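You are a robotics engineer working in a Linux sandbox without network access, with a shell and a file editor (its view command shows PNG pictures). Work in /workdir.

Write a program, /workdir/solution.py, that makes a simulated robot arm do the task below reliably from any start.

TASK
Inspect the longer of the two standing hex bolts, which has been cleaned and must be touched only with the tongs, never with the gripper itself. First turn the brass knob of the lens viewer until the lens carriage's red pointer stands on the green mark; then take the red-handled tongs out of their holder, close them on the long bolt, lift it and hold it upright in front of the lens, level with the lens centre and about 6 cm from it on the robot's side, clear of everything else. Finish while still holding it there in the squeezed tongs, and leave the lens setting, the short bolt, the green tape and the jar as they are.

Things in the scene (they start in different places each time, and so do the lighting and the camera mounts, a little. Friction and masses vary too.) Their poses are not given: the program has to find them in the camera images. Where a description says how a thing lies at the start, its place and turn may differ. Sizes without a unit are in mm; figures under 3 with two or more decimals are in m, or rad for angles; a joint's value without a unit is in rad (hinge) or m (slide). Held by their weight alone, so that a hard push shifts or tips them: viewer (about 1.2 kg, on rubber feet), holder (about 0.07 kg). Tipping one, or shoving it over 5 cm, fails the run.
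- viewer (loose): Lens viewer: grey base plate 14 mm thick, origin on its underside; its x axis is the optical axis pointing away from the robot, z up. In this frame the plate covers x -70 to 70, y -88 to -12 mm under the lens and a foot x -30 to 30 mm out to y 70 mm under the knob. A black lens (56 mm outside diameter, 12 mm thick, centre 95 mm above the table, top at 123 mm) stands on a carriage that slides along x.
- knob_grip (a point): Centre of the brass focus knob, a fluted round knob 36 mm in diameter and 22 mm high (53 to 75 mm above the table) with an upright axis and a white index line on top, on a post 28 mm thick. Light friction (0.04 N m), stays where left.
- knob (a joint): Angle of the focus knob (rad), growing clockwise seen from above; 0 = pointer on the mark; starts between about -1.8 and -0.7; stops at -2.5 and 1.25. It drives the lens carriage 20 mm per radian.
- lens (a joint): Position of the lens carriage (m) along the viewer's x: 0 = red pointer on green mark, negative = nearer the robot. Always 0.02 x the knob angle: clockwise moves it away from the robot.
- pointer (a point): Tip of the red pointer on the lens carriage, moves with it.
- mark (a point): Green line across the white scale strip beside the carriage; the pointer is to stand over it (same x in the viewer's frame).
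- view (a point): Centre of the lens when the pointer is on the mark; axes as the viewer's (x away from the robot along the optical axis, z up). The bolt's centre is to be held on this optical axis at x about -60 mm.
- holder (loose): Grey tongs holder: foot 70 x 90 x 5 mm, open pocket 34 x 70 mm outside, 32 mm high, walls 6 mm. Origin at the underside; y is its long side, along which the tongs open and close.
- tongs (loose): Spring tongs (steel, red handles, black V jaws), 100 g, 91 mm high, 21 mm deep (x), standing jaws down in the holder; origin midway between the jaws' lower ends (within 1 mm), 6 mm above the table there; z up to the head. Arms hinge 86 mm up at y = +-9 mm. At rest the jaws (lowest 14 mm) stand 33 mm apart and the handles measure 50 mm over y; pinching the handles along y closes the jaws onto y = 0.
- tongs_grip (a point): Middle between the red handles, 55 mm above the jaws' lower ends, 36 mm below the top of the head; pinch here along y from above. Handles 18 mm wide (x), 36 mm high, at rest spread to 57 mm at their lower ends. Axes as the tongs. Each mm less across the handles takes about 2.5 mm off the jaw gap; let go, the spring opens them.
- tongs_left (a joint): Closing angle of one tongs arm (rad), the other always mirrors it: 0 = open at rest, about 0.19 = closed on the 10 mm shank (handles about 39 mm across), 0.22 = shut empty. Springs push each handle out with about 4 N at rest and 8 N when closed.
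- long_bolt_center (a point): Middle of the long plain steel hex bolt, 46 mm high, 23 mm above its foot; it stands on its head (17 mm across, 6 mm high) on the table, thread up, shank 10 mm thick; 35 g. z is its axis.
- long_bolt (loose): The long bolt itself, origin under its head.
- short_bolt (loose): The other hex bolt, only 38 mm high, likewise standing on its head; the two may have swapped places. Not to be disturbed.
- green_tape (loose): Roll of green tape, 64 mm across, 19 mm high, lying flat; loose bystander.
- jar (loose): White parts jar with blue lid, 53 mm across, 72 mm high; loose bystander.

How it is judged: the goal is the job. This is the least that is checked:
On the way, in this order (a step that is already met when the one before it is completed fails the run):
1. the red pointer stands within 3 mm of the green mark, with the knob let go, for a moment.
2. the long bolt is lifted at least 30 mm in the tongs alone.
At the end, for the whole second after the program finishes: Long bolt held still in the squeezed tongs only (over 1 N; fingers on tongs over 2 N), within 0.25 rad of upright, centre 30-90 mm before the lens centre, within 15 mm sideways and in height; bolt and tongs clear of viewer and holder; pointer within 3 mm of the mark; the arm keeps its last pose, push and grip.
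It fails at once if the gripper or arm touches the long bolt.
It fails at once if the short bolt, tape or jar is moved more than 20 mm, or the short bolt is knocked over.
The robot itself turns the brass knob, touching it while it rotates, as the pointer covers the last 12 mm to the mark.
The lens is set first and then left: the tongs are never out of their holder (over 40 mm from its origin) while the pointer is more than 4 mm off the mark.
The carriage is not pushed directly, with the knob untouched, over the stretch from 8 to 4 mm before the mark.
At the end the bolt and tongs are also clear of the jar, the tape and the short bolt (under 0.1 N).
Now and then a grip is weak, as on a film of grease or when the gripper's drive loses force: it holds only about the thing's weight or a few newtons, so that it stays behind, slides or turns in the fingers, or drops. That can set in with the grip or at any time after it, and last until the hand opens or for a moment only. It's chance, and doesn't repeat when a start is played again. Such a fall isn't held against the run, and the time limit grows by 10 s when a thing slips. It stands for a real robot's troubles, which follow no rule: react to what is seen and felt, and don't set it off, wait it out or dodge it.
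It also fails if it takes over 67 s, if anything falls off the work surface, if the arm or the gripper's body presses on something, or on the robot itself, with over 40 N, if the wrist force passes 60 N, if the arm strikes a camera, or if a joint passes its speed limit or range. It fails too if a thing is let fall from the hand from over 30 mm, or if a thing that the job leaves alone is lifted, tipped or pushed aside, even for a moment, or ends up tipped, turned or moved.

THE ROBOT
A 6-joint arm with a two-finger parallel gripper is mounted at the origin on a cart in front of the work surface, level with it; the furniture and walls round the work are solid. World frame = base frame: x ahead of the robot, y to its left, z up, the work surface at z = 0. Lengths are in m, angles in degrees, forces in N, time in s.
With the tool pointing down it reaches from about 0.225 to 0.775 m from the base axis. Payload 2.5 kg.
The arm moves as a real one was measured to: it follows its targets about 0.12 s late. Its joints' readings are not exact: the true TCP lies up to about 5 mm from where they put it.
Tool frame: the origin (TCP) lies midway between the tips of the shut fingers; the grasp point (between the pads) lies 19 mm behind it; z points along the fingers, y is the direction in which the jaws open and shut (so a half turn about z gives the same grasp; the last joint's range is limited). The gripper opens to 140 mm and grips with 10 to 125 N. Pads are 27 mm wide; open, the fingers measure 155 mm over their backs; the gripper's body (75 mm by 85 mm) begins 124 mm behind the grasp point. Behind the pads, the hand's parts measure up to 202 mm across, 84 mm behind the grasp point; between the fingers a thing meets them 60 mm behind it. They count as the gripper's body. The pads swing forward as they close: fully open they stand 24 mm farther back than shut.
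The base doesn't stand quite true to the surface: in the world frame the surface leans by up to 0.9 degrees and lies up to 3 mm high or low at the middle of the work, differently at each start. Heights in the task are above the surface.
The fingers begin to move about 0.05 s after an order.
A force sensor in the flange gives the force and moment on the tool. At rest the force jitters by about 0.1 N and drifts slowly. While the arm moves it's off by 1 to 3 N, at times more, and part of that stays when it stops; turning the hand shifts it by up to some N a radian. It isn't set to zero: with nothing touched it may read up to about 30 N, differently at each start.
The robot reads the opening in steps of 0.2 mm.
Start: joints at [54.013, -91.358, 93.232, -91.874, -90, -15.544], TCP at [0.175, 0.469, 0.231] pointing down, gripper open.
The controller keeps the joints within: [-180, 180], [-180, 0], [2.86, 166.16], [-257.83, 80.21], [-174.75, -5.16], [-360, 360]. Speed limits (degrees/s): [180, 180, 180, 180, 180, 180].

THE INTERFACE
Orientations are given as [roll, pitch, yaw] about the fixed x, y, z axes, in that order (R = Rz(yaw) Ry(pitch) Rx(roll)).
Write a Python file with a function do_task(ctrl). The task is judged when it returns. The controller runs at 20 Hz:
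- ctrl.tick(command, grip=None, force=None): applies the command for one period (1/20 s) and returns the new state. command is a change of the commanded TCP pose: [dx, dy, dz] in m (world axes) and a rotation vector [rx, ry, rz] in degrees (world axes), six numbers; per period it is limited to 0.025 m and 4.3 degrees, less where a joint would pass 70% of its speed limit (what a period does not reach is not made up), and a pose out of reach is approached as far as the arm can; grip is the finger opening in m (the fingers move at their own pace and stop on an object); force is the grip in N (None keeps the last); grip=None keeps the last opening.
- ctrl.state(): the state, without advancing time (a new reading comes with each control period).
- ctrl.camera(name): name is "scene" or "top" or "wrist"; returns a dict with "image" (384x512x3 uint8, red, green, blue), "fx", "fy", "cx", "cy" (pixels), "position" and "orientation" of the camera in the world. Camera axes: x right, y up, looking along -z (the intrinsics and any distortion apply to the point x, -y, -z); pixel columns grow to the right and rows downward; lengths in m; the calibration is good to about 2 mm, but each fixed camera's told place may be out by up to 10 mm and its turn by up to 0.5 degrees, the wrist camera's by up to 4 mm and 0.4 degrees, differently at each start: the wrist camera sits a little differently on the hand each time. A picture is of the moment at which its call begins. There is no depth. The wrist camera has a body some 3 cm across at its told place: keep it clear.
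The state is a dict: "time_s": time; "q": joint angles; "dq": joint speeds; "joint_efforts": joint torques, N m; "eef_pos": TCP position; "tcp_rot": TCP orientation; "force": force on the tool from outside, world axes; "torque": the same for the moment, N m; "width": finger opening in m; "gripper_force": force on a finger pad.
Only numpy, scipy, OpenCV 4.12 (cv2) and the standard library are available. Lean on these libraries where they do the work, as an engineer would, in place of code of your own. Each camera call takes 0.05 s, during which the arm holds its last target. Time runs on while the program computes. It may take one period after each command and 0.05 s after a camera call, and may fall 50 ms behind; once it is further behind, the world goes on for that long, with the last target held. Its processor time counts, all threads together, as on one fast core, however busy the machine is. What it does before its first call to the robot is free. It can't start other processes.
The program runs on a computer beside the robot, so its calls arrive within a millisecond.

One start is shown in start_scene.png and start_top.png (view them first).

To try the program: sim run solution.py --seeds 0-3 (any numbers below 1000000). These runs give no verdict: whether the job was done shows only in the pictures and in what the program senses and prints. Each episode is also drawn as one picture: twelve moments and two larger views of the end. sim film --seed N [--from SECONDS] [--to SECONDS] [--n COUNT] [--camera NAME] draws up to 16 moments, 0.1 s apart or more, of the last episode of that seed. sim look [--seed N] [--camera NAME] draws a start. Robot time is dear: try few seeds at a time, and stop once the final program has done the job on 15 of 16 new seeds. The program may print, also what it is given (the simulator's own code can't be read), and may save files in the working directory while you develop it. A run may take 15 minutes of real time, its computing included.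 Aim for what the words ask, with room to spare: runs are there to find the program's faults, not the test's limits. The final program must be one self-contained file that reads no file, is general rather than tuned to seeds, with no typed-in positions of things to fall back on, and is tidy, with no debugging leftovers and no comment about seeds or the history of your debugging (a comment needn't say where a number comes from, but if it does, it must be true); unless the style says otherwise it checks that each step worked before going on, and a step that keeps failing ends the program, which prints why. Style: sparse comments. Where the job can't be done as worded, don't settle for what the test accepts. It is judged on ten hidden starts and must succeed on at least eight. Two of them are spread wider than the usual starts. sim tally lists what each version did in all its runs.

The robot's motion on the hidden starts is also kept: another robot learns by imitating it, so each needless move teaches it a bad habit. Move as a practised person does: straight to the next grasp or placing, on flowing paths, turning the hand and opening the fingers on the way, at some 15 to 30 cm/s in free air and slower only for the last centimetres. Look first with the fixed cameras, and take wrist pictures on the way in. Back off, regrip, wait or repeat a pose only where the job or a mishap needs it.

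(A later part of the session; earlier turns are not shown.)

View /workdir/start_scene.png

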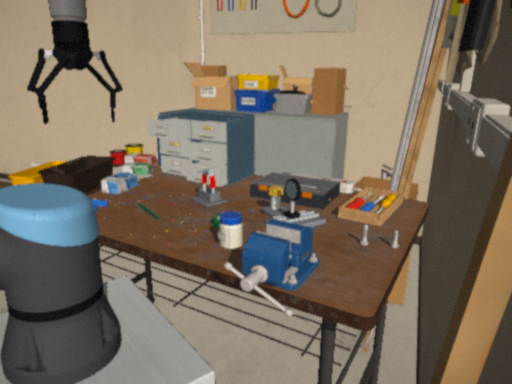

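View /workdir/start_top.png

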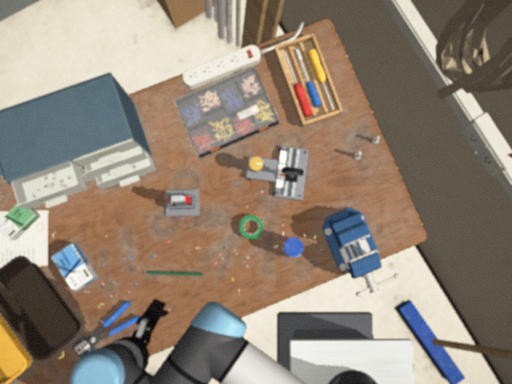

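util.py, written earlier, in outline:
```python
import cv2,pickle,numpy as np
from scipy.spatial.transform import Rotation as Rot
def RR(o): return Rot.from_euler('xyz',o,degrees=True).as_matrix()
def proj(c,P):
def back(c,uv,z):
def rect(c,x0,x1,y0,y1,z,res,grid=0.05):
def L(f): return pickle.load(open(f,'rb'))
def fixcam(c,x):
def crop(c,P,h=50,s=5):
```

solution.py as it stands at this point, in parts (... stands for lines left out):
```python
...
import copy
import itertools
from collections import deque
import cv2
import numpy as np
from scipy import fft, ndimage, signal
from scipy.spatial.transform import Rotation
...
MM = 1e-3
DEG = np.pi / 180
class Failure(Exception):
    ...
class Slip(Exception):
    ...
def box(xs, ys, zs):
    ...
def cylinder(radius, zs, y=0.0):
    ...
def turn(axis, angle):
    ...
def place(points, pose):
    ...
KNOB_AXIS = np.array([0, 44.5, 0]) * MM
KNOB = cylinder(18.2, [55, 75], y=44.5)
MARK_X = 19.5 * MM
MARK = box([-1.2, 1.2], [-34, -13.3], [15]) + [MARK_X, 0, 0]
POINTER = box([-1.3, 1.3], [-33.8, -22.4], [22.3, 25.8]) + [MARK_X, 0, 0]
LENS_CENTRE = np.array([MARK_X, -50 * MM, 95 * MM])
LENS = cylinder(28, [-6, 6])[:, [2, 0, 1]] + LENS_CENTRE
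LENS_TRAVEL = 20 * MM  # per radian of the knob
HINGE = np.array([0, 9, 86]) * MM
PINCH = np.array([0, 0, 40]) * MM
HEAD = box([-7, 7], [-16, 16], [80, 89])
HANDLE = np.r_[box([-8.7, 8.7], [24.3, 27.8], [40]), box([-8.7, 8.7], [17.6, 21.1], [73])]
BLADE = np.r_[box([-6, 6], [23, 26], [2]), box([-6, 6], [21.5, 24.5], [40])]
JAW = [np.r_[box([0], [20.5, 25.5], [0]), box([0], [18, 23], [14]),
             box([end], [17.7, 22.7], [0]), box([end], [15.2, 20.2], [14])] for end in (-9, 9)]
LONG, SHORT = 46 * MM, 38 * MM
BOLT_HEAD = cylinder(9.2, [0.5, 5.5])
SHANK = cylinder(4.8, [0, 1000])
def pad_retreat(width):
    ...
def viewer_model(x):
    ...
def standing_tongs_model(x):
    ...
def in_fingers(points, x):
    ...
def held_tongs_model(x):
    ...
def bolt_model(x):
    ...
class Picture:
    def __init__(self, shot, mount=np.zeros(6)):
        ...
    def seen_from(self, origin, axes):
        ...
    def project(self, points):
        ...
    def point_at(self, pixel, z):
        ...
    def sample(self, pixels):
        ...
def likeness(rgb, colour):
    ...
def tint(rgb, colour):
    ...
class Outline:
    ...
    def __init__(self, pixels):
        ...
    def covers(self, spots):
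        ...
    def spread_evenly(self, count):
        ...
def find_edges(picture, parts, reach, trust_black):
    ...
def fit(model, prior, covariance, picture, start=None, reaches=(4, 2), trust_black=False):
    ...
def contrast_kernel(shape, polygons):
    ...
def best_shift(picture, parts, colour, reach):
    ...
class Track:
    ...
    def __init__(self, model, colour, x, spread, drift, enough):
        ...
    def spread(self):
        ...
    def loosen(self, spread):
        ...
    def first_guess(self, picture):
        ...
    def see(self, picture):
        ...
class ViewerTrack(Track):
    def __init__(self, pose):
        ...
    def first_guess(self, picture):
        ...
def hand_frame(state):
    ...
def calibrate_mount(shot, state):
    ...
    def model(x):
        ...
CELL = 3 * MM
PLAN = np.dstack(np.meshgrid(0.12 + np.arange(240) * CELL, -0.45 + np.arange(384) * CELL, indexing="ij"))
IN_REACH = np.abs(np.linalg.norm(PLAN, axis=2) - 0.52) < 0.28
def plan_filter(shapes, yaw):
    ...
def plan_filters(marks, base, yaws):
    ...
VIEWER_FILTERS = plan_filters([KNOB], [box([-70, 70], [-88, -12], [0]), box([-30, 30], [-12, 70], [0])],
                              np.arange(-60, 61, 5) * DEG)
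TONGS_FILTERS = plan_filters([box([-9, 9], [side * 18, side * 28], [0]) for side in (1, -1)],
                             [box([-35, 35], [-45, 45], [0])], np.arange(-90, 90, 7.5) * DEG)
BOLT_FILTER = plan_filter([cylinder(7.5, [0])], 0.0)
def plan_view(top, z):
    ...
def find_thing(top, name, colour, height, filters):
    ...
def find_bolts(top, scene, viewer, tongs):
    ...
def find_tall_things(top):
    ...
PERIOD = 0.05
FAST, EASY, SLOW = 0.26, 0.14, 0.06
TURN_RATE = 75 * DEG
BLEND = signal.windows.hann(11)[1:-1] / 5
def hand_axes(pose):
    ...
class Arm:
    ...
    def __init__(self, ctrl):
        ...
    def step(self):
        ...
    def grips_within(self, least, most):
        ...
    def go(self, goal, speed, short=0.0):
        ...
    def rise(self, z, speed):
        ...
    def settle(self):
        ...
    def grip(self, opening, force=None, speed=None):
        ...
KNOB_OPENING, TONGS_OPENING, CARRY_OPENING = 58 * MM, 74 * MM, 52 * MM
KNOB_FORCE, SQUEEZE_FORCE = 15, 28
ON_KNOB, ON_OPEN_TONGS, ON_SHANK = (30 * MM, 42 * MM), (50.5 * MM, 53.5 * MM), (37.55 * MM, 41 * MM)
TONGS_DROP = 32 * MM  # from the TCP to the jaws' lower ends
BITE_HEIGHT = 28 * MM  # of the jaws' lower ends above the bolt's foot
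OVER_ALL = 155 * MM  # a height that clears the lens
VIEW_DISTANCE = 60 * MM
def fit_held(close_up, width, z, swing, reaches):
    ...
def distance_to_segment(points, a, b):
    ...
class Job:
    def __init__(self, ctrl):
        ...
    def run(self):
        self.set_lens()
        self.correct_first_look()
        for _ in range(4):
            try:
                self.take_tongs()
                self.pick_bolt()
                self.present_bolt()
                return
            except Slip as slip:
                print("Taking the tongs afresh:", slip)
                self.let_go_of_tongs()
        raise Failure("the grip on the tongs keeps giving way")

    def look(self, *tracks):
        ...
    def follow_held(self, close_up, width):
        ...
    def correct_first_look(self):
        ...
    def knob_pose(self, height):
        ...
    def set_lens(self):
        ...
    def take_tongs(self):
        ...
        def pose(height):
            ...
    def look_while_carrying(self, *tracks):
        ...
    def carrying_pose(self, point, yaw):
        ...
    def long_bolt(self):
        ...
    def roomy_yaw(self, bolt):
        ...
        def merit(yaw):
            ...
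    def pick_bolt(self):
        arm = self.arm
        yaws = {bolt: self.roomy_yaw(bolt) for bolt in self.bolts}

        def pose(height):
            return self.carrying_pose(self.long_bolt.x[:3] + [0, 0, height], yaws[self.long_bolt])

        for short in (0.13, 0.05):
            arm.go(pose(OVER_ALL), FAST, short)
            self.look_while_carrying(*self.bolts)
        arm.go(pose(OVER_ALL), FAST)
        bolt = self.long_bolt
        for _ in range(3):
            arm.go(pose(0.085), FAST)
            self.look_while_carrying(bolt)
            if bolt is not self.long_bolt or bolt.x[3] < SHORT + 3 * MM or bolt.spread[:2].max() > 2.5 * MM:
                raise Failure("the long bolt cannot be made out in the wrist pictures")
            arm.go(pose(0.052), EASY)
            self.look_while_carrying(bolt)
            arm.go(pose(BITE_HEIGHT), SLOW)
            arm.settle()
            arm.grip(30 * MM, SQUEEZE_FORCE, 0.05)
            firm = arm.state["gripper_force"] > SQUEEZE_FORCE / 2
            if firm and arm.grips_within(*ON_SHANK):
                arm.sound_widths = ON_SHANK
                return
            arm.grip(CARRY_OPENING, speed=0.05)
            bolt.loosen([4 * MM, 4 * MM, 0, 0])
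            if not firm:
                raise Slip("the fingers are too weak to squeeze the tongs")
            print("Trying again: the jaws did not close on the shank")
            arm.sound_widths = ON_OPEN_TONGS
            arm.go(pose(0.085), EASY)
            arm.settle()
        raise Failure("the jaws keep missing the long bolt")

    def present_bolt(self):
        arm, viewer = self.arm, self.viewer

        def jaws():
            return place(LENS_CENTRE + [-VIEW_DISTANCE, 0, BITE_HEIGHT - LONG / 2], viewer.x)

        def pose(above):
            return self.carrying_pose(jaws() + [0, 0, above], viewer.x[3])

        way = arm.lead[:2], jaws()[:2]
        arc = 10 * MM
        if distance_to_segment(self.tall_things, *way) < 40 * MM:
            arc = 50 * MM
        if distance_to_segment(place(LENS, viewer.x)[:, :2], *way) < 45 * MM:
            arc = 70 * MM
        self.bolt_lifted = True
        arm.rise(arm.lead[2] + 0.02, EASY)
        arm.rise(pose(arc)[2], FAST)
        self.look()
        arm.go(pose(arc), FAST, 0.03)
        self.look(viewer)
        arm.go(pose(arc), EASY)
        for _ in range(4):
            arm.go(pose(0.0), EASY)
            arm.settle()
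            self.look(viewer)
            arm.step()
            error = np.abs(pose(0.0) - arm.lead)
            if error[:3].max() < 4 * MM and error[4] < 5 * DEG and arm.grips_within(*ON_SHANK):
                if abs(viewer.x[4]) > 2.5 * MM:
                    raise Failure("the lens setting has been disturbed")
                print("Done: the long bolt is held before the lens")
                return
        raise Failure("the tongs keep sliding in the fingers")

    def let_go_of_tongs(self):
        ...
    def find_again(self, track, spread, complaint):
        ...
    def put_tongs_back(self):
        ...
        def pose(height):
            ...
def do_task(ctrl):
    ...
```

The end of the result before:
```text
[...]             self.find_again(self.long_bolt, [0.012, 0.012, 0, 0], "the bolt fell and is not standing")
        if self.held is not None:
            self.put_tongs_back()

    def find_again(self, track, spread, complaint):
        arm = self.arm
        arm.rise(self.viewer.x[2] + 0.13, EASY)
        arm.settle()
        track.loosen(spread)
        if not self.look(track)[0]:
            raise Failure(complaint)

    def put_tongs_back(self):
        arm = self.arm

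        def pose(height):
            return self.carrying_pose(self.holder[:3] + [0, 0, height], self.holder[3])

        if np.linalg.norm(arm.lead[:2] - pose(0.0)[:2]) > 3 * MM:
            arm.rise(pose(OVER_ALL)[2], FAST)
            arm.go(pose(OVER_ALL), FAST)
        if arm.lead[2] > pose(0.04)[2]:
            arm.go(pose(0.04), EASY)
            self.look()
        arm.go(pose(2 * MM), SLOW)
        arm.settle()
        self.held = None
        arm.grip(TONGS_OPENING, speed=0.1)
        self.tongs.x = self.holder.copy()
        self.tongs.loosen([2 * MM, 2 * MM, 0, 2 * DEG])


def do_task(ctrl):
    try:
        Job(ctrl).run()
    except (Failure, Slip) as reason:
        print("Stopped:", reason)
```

```bash
cd /workdir; python3 - <<'E'
for f in ('solution.py','debug_solution.py'):
    s=open(f).read()
    def rep(a,b):
        global s
        assert s.count(a)==1,a
        s=s.replace(a,b)
    s=''.join(l for l in s.splitlines(True) if '"   yaws"' not in l)
    rep('''        bolt = self.long_bolt
        for _ in range(3):
            arm.go(pose(0.085), FAST)
            self.look_while_carrying(bolt)
            if bolt is not self.long_bolt or bolt.x[3] < SHORT + 3 * MM or bolt.spread[:2].max() > 2.5 * MM:
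                raise Failure("the long bolt cannot be made out in the wrist pictures")
''','''        for _ in range(4):
            bolt = self.long_bolt
            arm.go(pose(0.085), FAST)
            self.look_while_carrying(bolt)
            if bolt is not self.long_bolt or bolt.x[3] < SHORT + 2 * MM or bolt.spread[:2].max() > 2.5 * MM:
                print("Looking again: the long bolt is not yet made out")
                bolt.loosen([5 * MM, 5 * MM, 0, 0])
                arm.rise(pose(OVER_ALL)[2], FAST)
                self.look_while_carrying(*self.bolts)
                arm.go(pose(OVER_ALL), FAST)
                continue
''')
    rep('"the jaws keep missing the long bolt"','"the long bolt could not be made out and pinched"')
    open(f,'w').write(s)
E
sed -i 's|/workdir/solution.py|/workdir/debug_solution.py|' dev.py; md5sum solution.py; sim run solution.py --seeds 100-107
```

```text
f8a379066af53494abcb819cab75b8b6  solution.py
seed 100: ran (16.6 s)
  peaks (forces smoothed over 0.04 s; joint_speed as a share of its limit): {'wrist_N': 5.12, 'joint_speed': 0.41}
  printed:
    Done: the long bolt is held before the lens
seed 101: ran (16.45 s)
  peaks (forces smoothed over 0.04 s; joint_speed as a share of its limit): {'wrist_N': 2.98, 'joint_speed': 0.41}
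  printed:
    Done: the long bolt is held before the lens
seed 102: ran (16.25 s)
  peaks (forces smoothed over 0.04 s; joint_speed as a share of its limit): {'wrist_N': 2.82, 'joint_speed': 0.41}
  printed:
    Done: the long bolt is held before the lens
seed 103: ran (16.32 s, 0.07 s of it while the program computed)
  peaks (forces smoothed over 0.04 s; joint_speed as a share of its limit): {'wrist_N': 3.46, 'joint_speed': 0.41}
  printed:
    Done: the long bolt is held before the lens
seed 104: ran (17.6 s)
  peaks (forces smoothed over 0.04 s; joint_speed as a share of its limit): {'wrist_N': 4.45, 'joint_speed': 0.41}
  printed:
    Done: the long bolt is held before the lens
seed 105: ran (17.0 s)
  peaks (forces smoothed over 0.04 s; joint_speed as a share of its limit): {'wrist_N': 3.06, 'joint_speed': 0.41}
  printed:
    Done: the long bolt is held before the lens
seed 106: ran (16.76 s, 0.21 s of it while the program computed)
  peaks (forces smoothed over 0.04 s; joint_speed as a share of its limit): {'wrist_N': 3.18, 'joint_speed': 0.41}
  printed:
    Done: the long bolt is held before the lens
seed 107: ran (18.15 s)
  peaks (forces smoothed over 0.04 s; joint_speed as a share of its limit): {'wrist_N': 5.7, 'joint_speed': 0.41}
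  printed:
    Done: the long bolt is held before the lens
seed 100 drawn, picture: /workdir/pics/film_42_100.png
seed 101 drawn, picture: /workdir/pics/film_42_101.png
seed 102 drawn, picture: /workdir/pics/film_42_102.png
seed 103 drawn, picture: /workdir/pics/film_42_103.png
seed 104 drawn, picture: /workdir/pics/film_42_104.png
seed 105 drawn, picture: /workdir/pics/film_42_105.png
seed 106 drawn, picture: /workdir/pics/film_42_106.png
seed 107 drawn, picture: /workdir/pics/film_42_107.png
8 run
```

```bash
cd /workdir; sim run solution.py --seeds 108-115 | grep -v drawn; python3 -c "
from util import *
import glob
for name,r in (('a',range(100,108)),('b',range(108,116))):
    cv2.imwrite('pics/%s.png'%name,tile([cv2.putText(cv2.imread(glob.glob('pics/film_*_%d.png'%k)[0])[675:,:1050].copy(),str(k),(10,60),0,1,(0,255,255),2) for k in r],2))
"
```

View /workdir/pics/a.png

View /workdir/pics/b.png

```text
seed 108: ran (18.25 s)
  peaks (forces smoothed over 0.04 s; joint_speed as a share of its limit): {'wrist_N': 3.88, 'joint_speed': 0.41}
  printed:
    Done: the long bolt is held before the lens
seed 109: ran (15.75 s)
  peaks (forces smoothed over 0.04 s; joint_speed as a share of its limit): {'wrist_N': 7.49, 'joint_speed': 0.41}
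  printed:
    Done: the long bolt is held before the lens
seed 110: ran (15.86 s, 0.06 s of it while the program computed)
  peaks (forces smoothed over 0.04 s; joint_speed as a share of its limit): {'wrist_N': 3.7, 'joint_speed': 0.41}
  printed:
    Done: the long bolt is held before the lens
seed 111: ran (15.9 s)
  peaks (forces smoothed over 0.04 s; joint_speed as a share of its limit): {'wrist_N': 3.14, 'joint_speed': 0.5}
  printed:
    Done: the long bolt is held before the lens
seed 112: ran (17.4 s, 0.05 s of it while the program computed)
  peaks (forces smoothed over 0.04 s; joint_speed as a share of its limit): {'wrist_N': 4.86, 'joint_speed': 0.41}
  printed:
    Done: the long bolt is held before the lens
seed 113: ran (17.39 s, 0.09 s of it while the program computed)
  peaks (forces smoothed over 0.04 s; joint_speed as a share of its limit): {'wrist_N': 3.39, 'joint_speed': 0.42}
  printed:
    Done: the long bolt is held before the lens
seed 114: ran (16.35 s)
  peaks (forces smoothed over 0.04 s; joint_speed as a share of its limit): {'wrist_N': 3.97, 'joint_speed': 0.41}
  printed:
    Done: the long bolt is held before the lens
seed 115: ran (18.6 s)
  peaks (forces smoothed over 0.04 s; joint_speed as a share of its limit): {'wrist_N': 2.95, 'joint_speed': 0.41}
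  printed:
    Done: the long bolt is held before the lens
8 run
```

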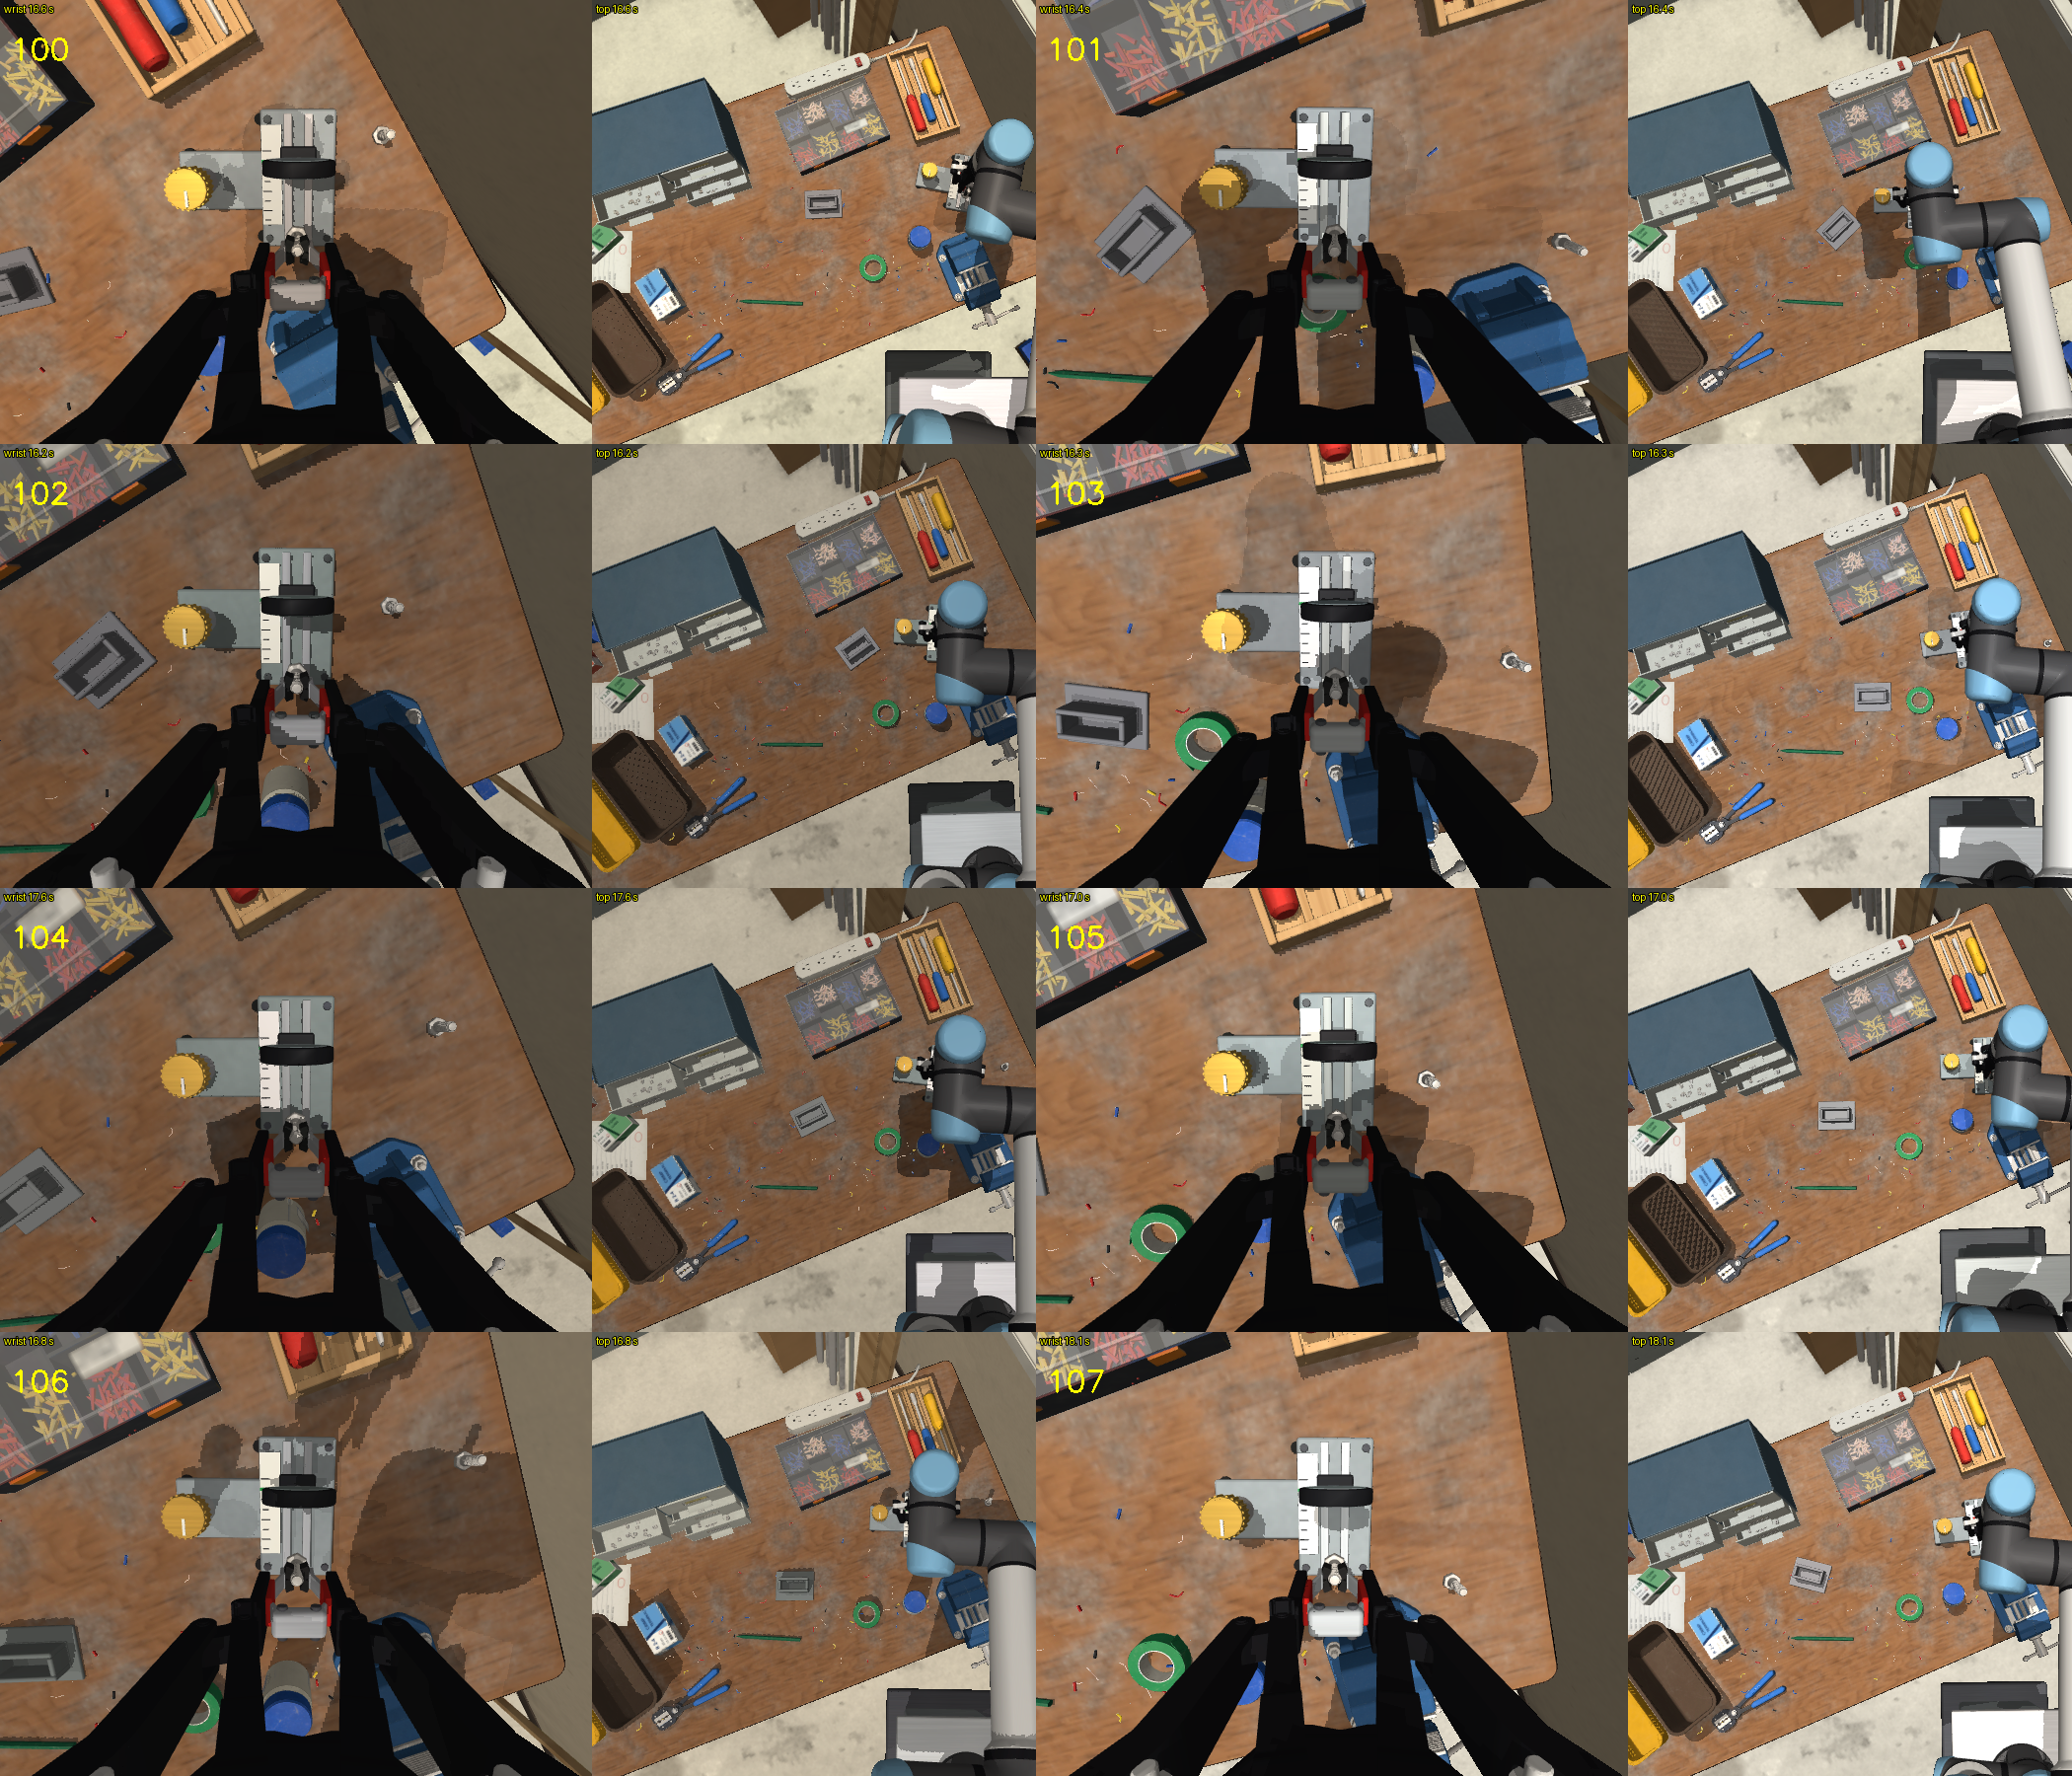

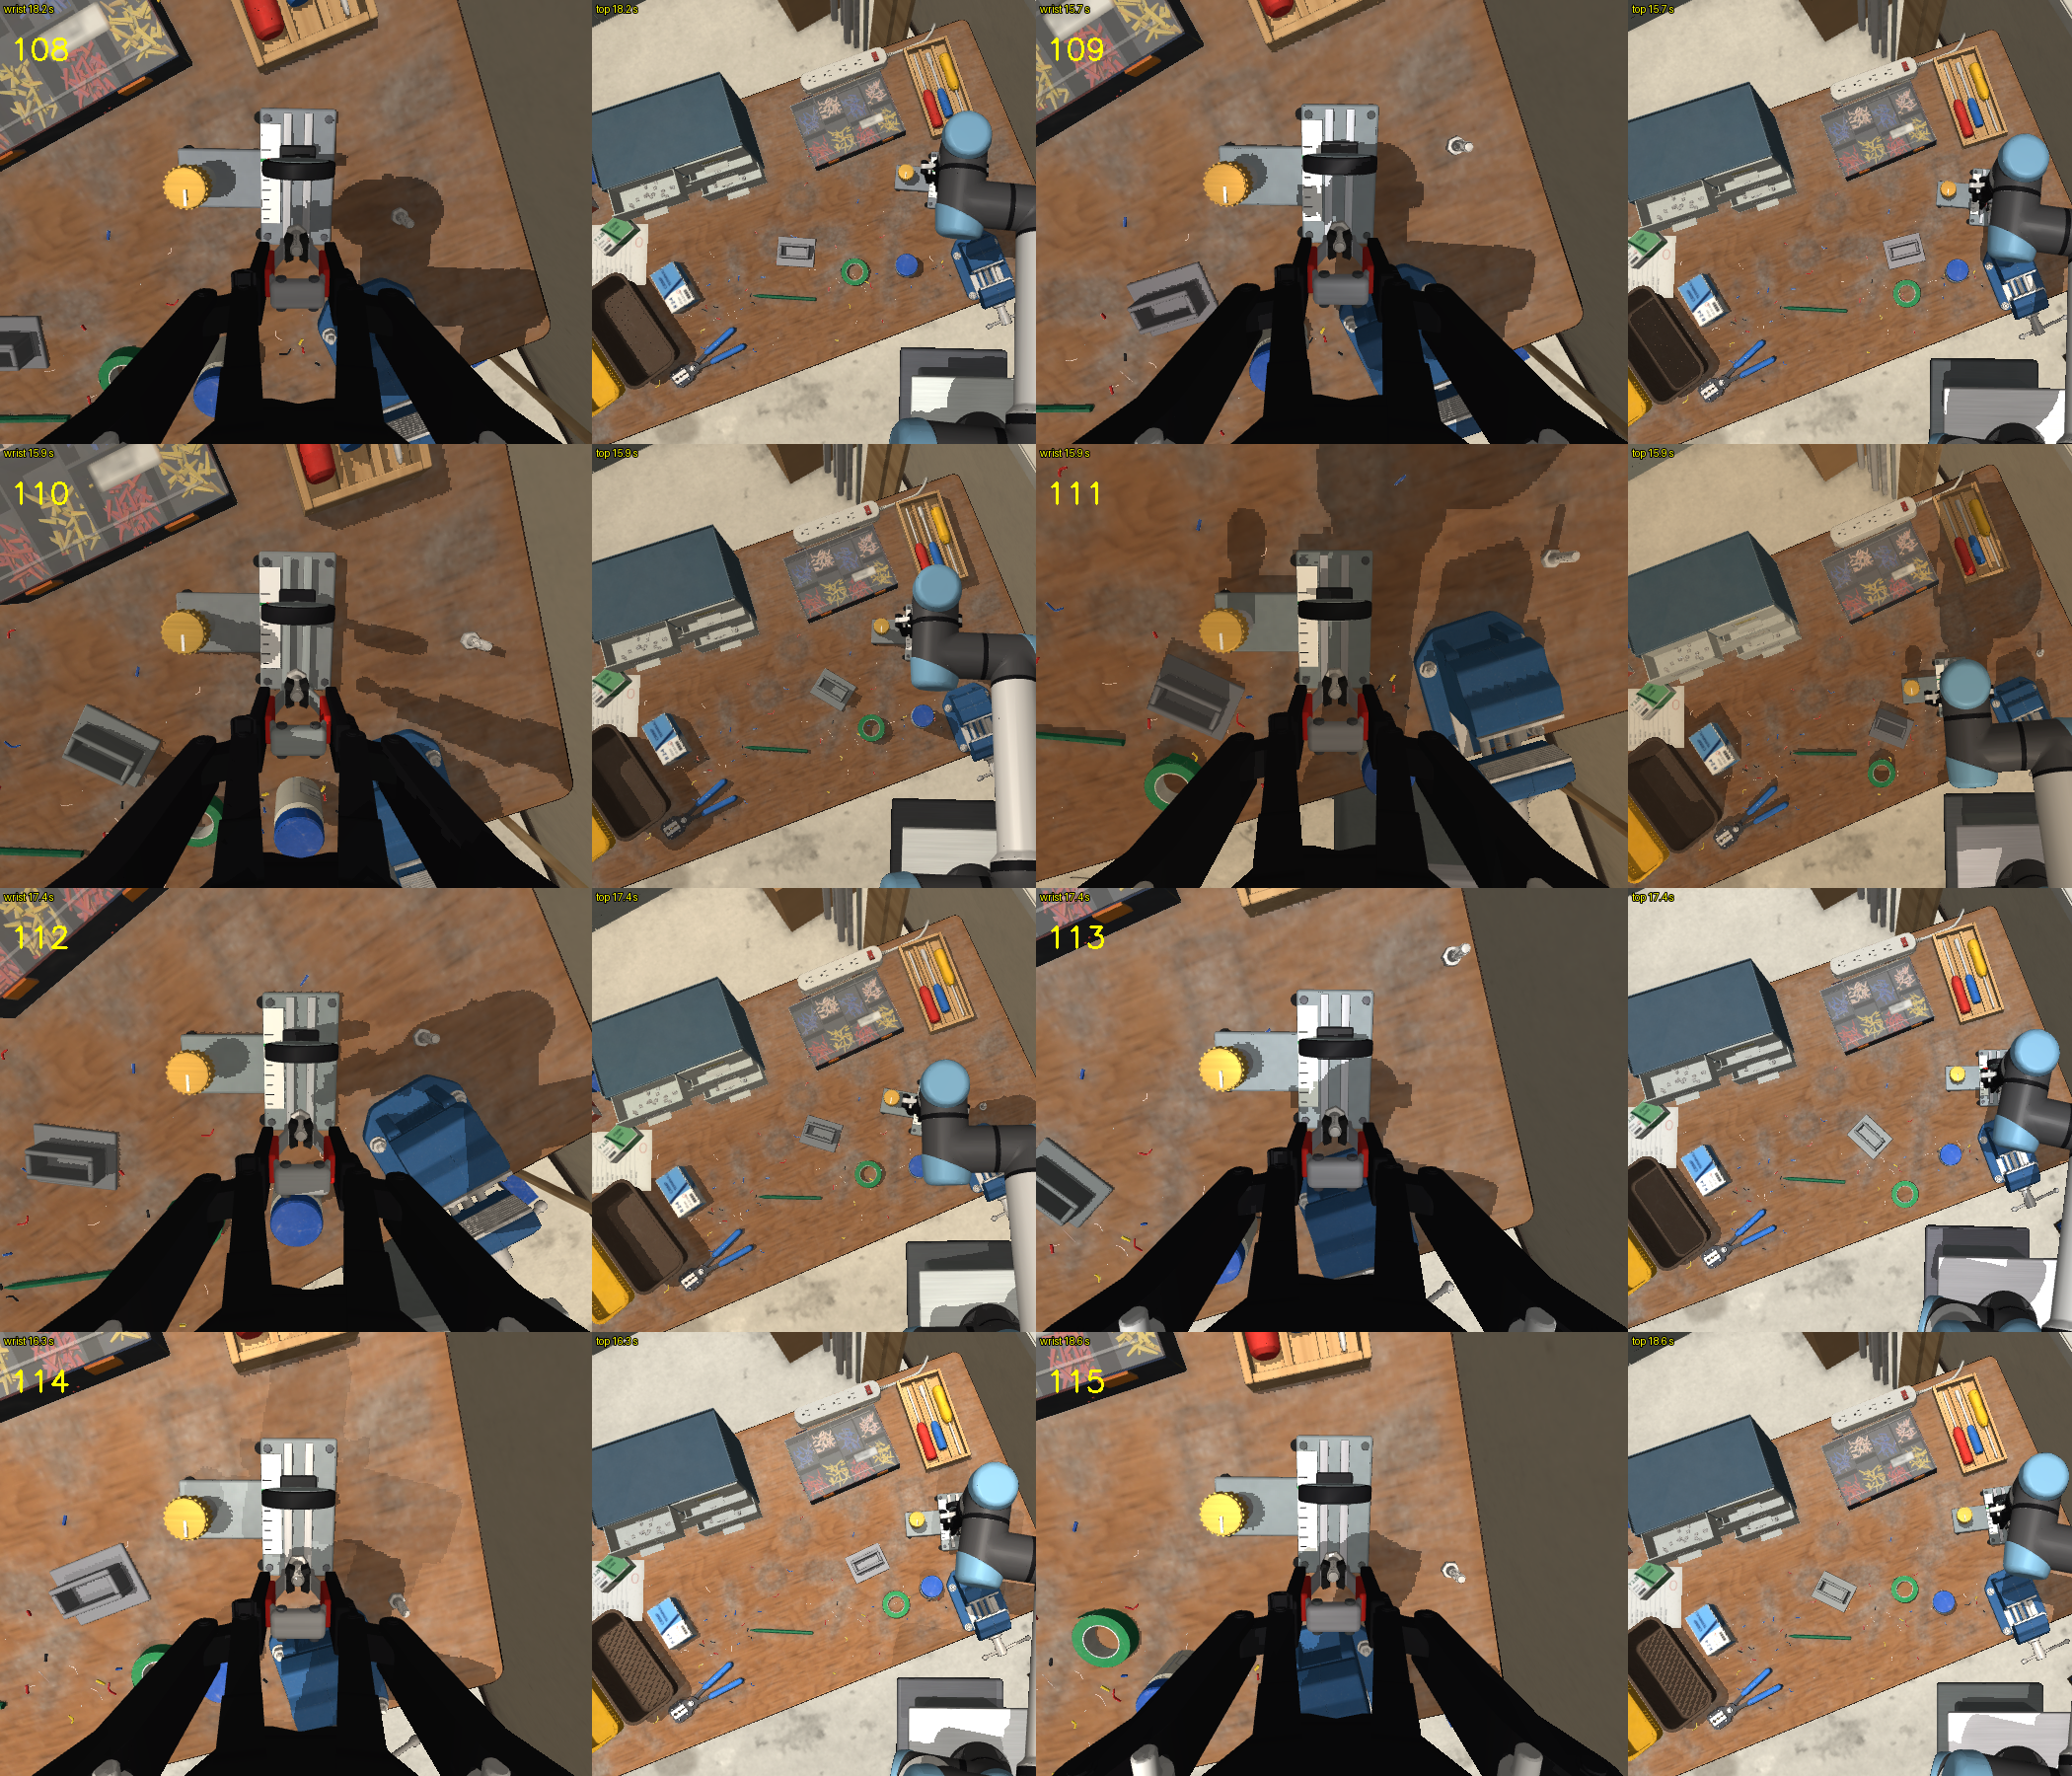

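```bash
cd /workdir; cat > t7.py <<'E'
from util import *
import glob, solution as S
spots={100:(385,135),101:(523,243),102:(392,163),103:(474,216),104:(436,138),105:(391,191),106:(466,129),107:(416,251),108:(400,216),109:(421,146),110:(470,195),111:(516,114),112:(422,149),113:(416,69),114:(399,269),115:(415,238)}
w=L('data/run12.pkl')[0][-2]; f=600/512; ims=[]
for k,uv in spots.items():
    im=cv2.imread(glob.glob('pics/film_*_%d.png'%k)[0])[675:,:600,::-1].copy()
    p=S.Picture(dict(w,image=im,fx=w['fx']*f,fy=w['fy']*f,cx=w['cx']*f,cy=w['cy']*f))
    x=np.r_[p.point_at(np.array(uv)*1.0135,.003)[:2],0,.042]; x[:3]+=S.best_shift(p,S.bolt_model(x),'grey',6)[0]
    x,c,s=S.fit(S.bolt_model,x,np.diag(np.square([.005,.005,1e-4,.008])),p,reaches=(4,2,2)); print(k,round(x[3]*1e3,1),'+-',round(c[3,3]**.5*1e3,1),s)
E
python3 t7.py; md5sum solution.py; grep -nE "DEBUG|seed|open\(" solution.py; python3 -m pyflakes solution.py 2>&1 | head -3; wc -l solution.py; sim tally
```

```text
100 37.3 +- 1.6 [16 33]
101 37.7 +- 0.8 [26 34]
102 37.4 +- 1.5 [18 33]
103 37.0 +- 0.9 [24 33]
104 37.6 +- 1.1 [20 34]
105 37.4 +- 1.4 [18 33]
106 38.2 +- 0.9 [22 33]
107 36.3 +- 1.1 [22 33]
108 37.1 +- 1.2 [20 34]
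109 37.0 +- 1.2 [19 33]
110 38.0 +- 0.9 [23 34]
111 37.5 +- 0.7 [25 33]
112 37.5 +- 1.2 [20 33]
113 37.8 +- 1.1 [20 33]
114 36.8 +- 1.1 [22 33]
115 35.7 +- 1.1 [21 32]
f8a379066af53494abcb819cab75b8b6  solution.py
814 solution.py
version 1, probe.py: 1 runs, on seeds 0; peak wrist force 0 N, highest fall 0 mm, largest shift of a thing to be left alone 0 mm
version 2, probe.py: 15 runs, on seeds 1-15; peak wrist force 0 N, highest fall 0 mm, largest shift of a thing to be left alone 0 mm
version 3, survey.py: 1 runs, on seeds 0; peak wrist force 2 N, highest fall 0 mm, largest shift of a thing to be left alone 0 mm
version 4, trial.py: 1 runs, on seeds 0; peak wrist force 4 N, highest fall 1 mm, largest shift of a thing to be left alone 0 mm
version 5, dev.py: 10 runs, on seeds 1-10; peak wrist force 12 N, highest fall 1 mm, largest shift of a thing to be left alone 0 mm
version 6, inj1.py: 1 runs, on seeds 11; peak wrist force 6 N, highest fall 0 mm, largest shift of a thing to be left alone 0 mm
version 7, inj2.py: 1 runs, on seeds 12; peak wrist force 8 N, highest fall 11 mm, largest shift of a thing to be left alone 0 mm
version 8, dev.py: 4 runs, on seeds 13-16; peak wrist force 6 N, highest fall 1 mm, largest shift of a thing to be left alone 0 mm
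version 9, solution.py as it stands: 16 runs, on seeds 100-115; peak wrist force 8 N, highest fall 1 mm, largest shift of a thing to be left alone 0 mm
```

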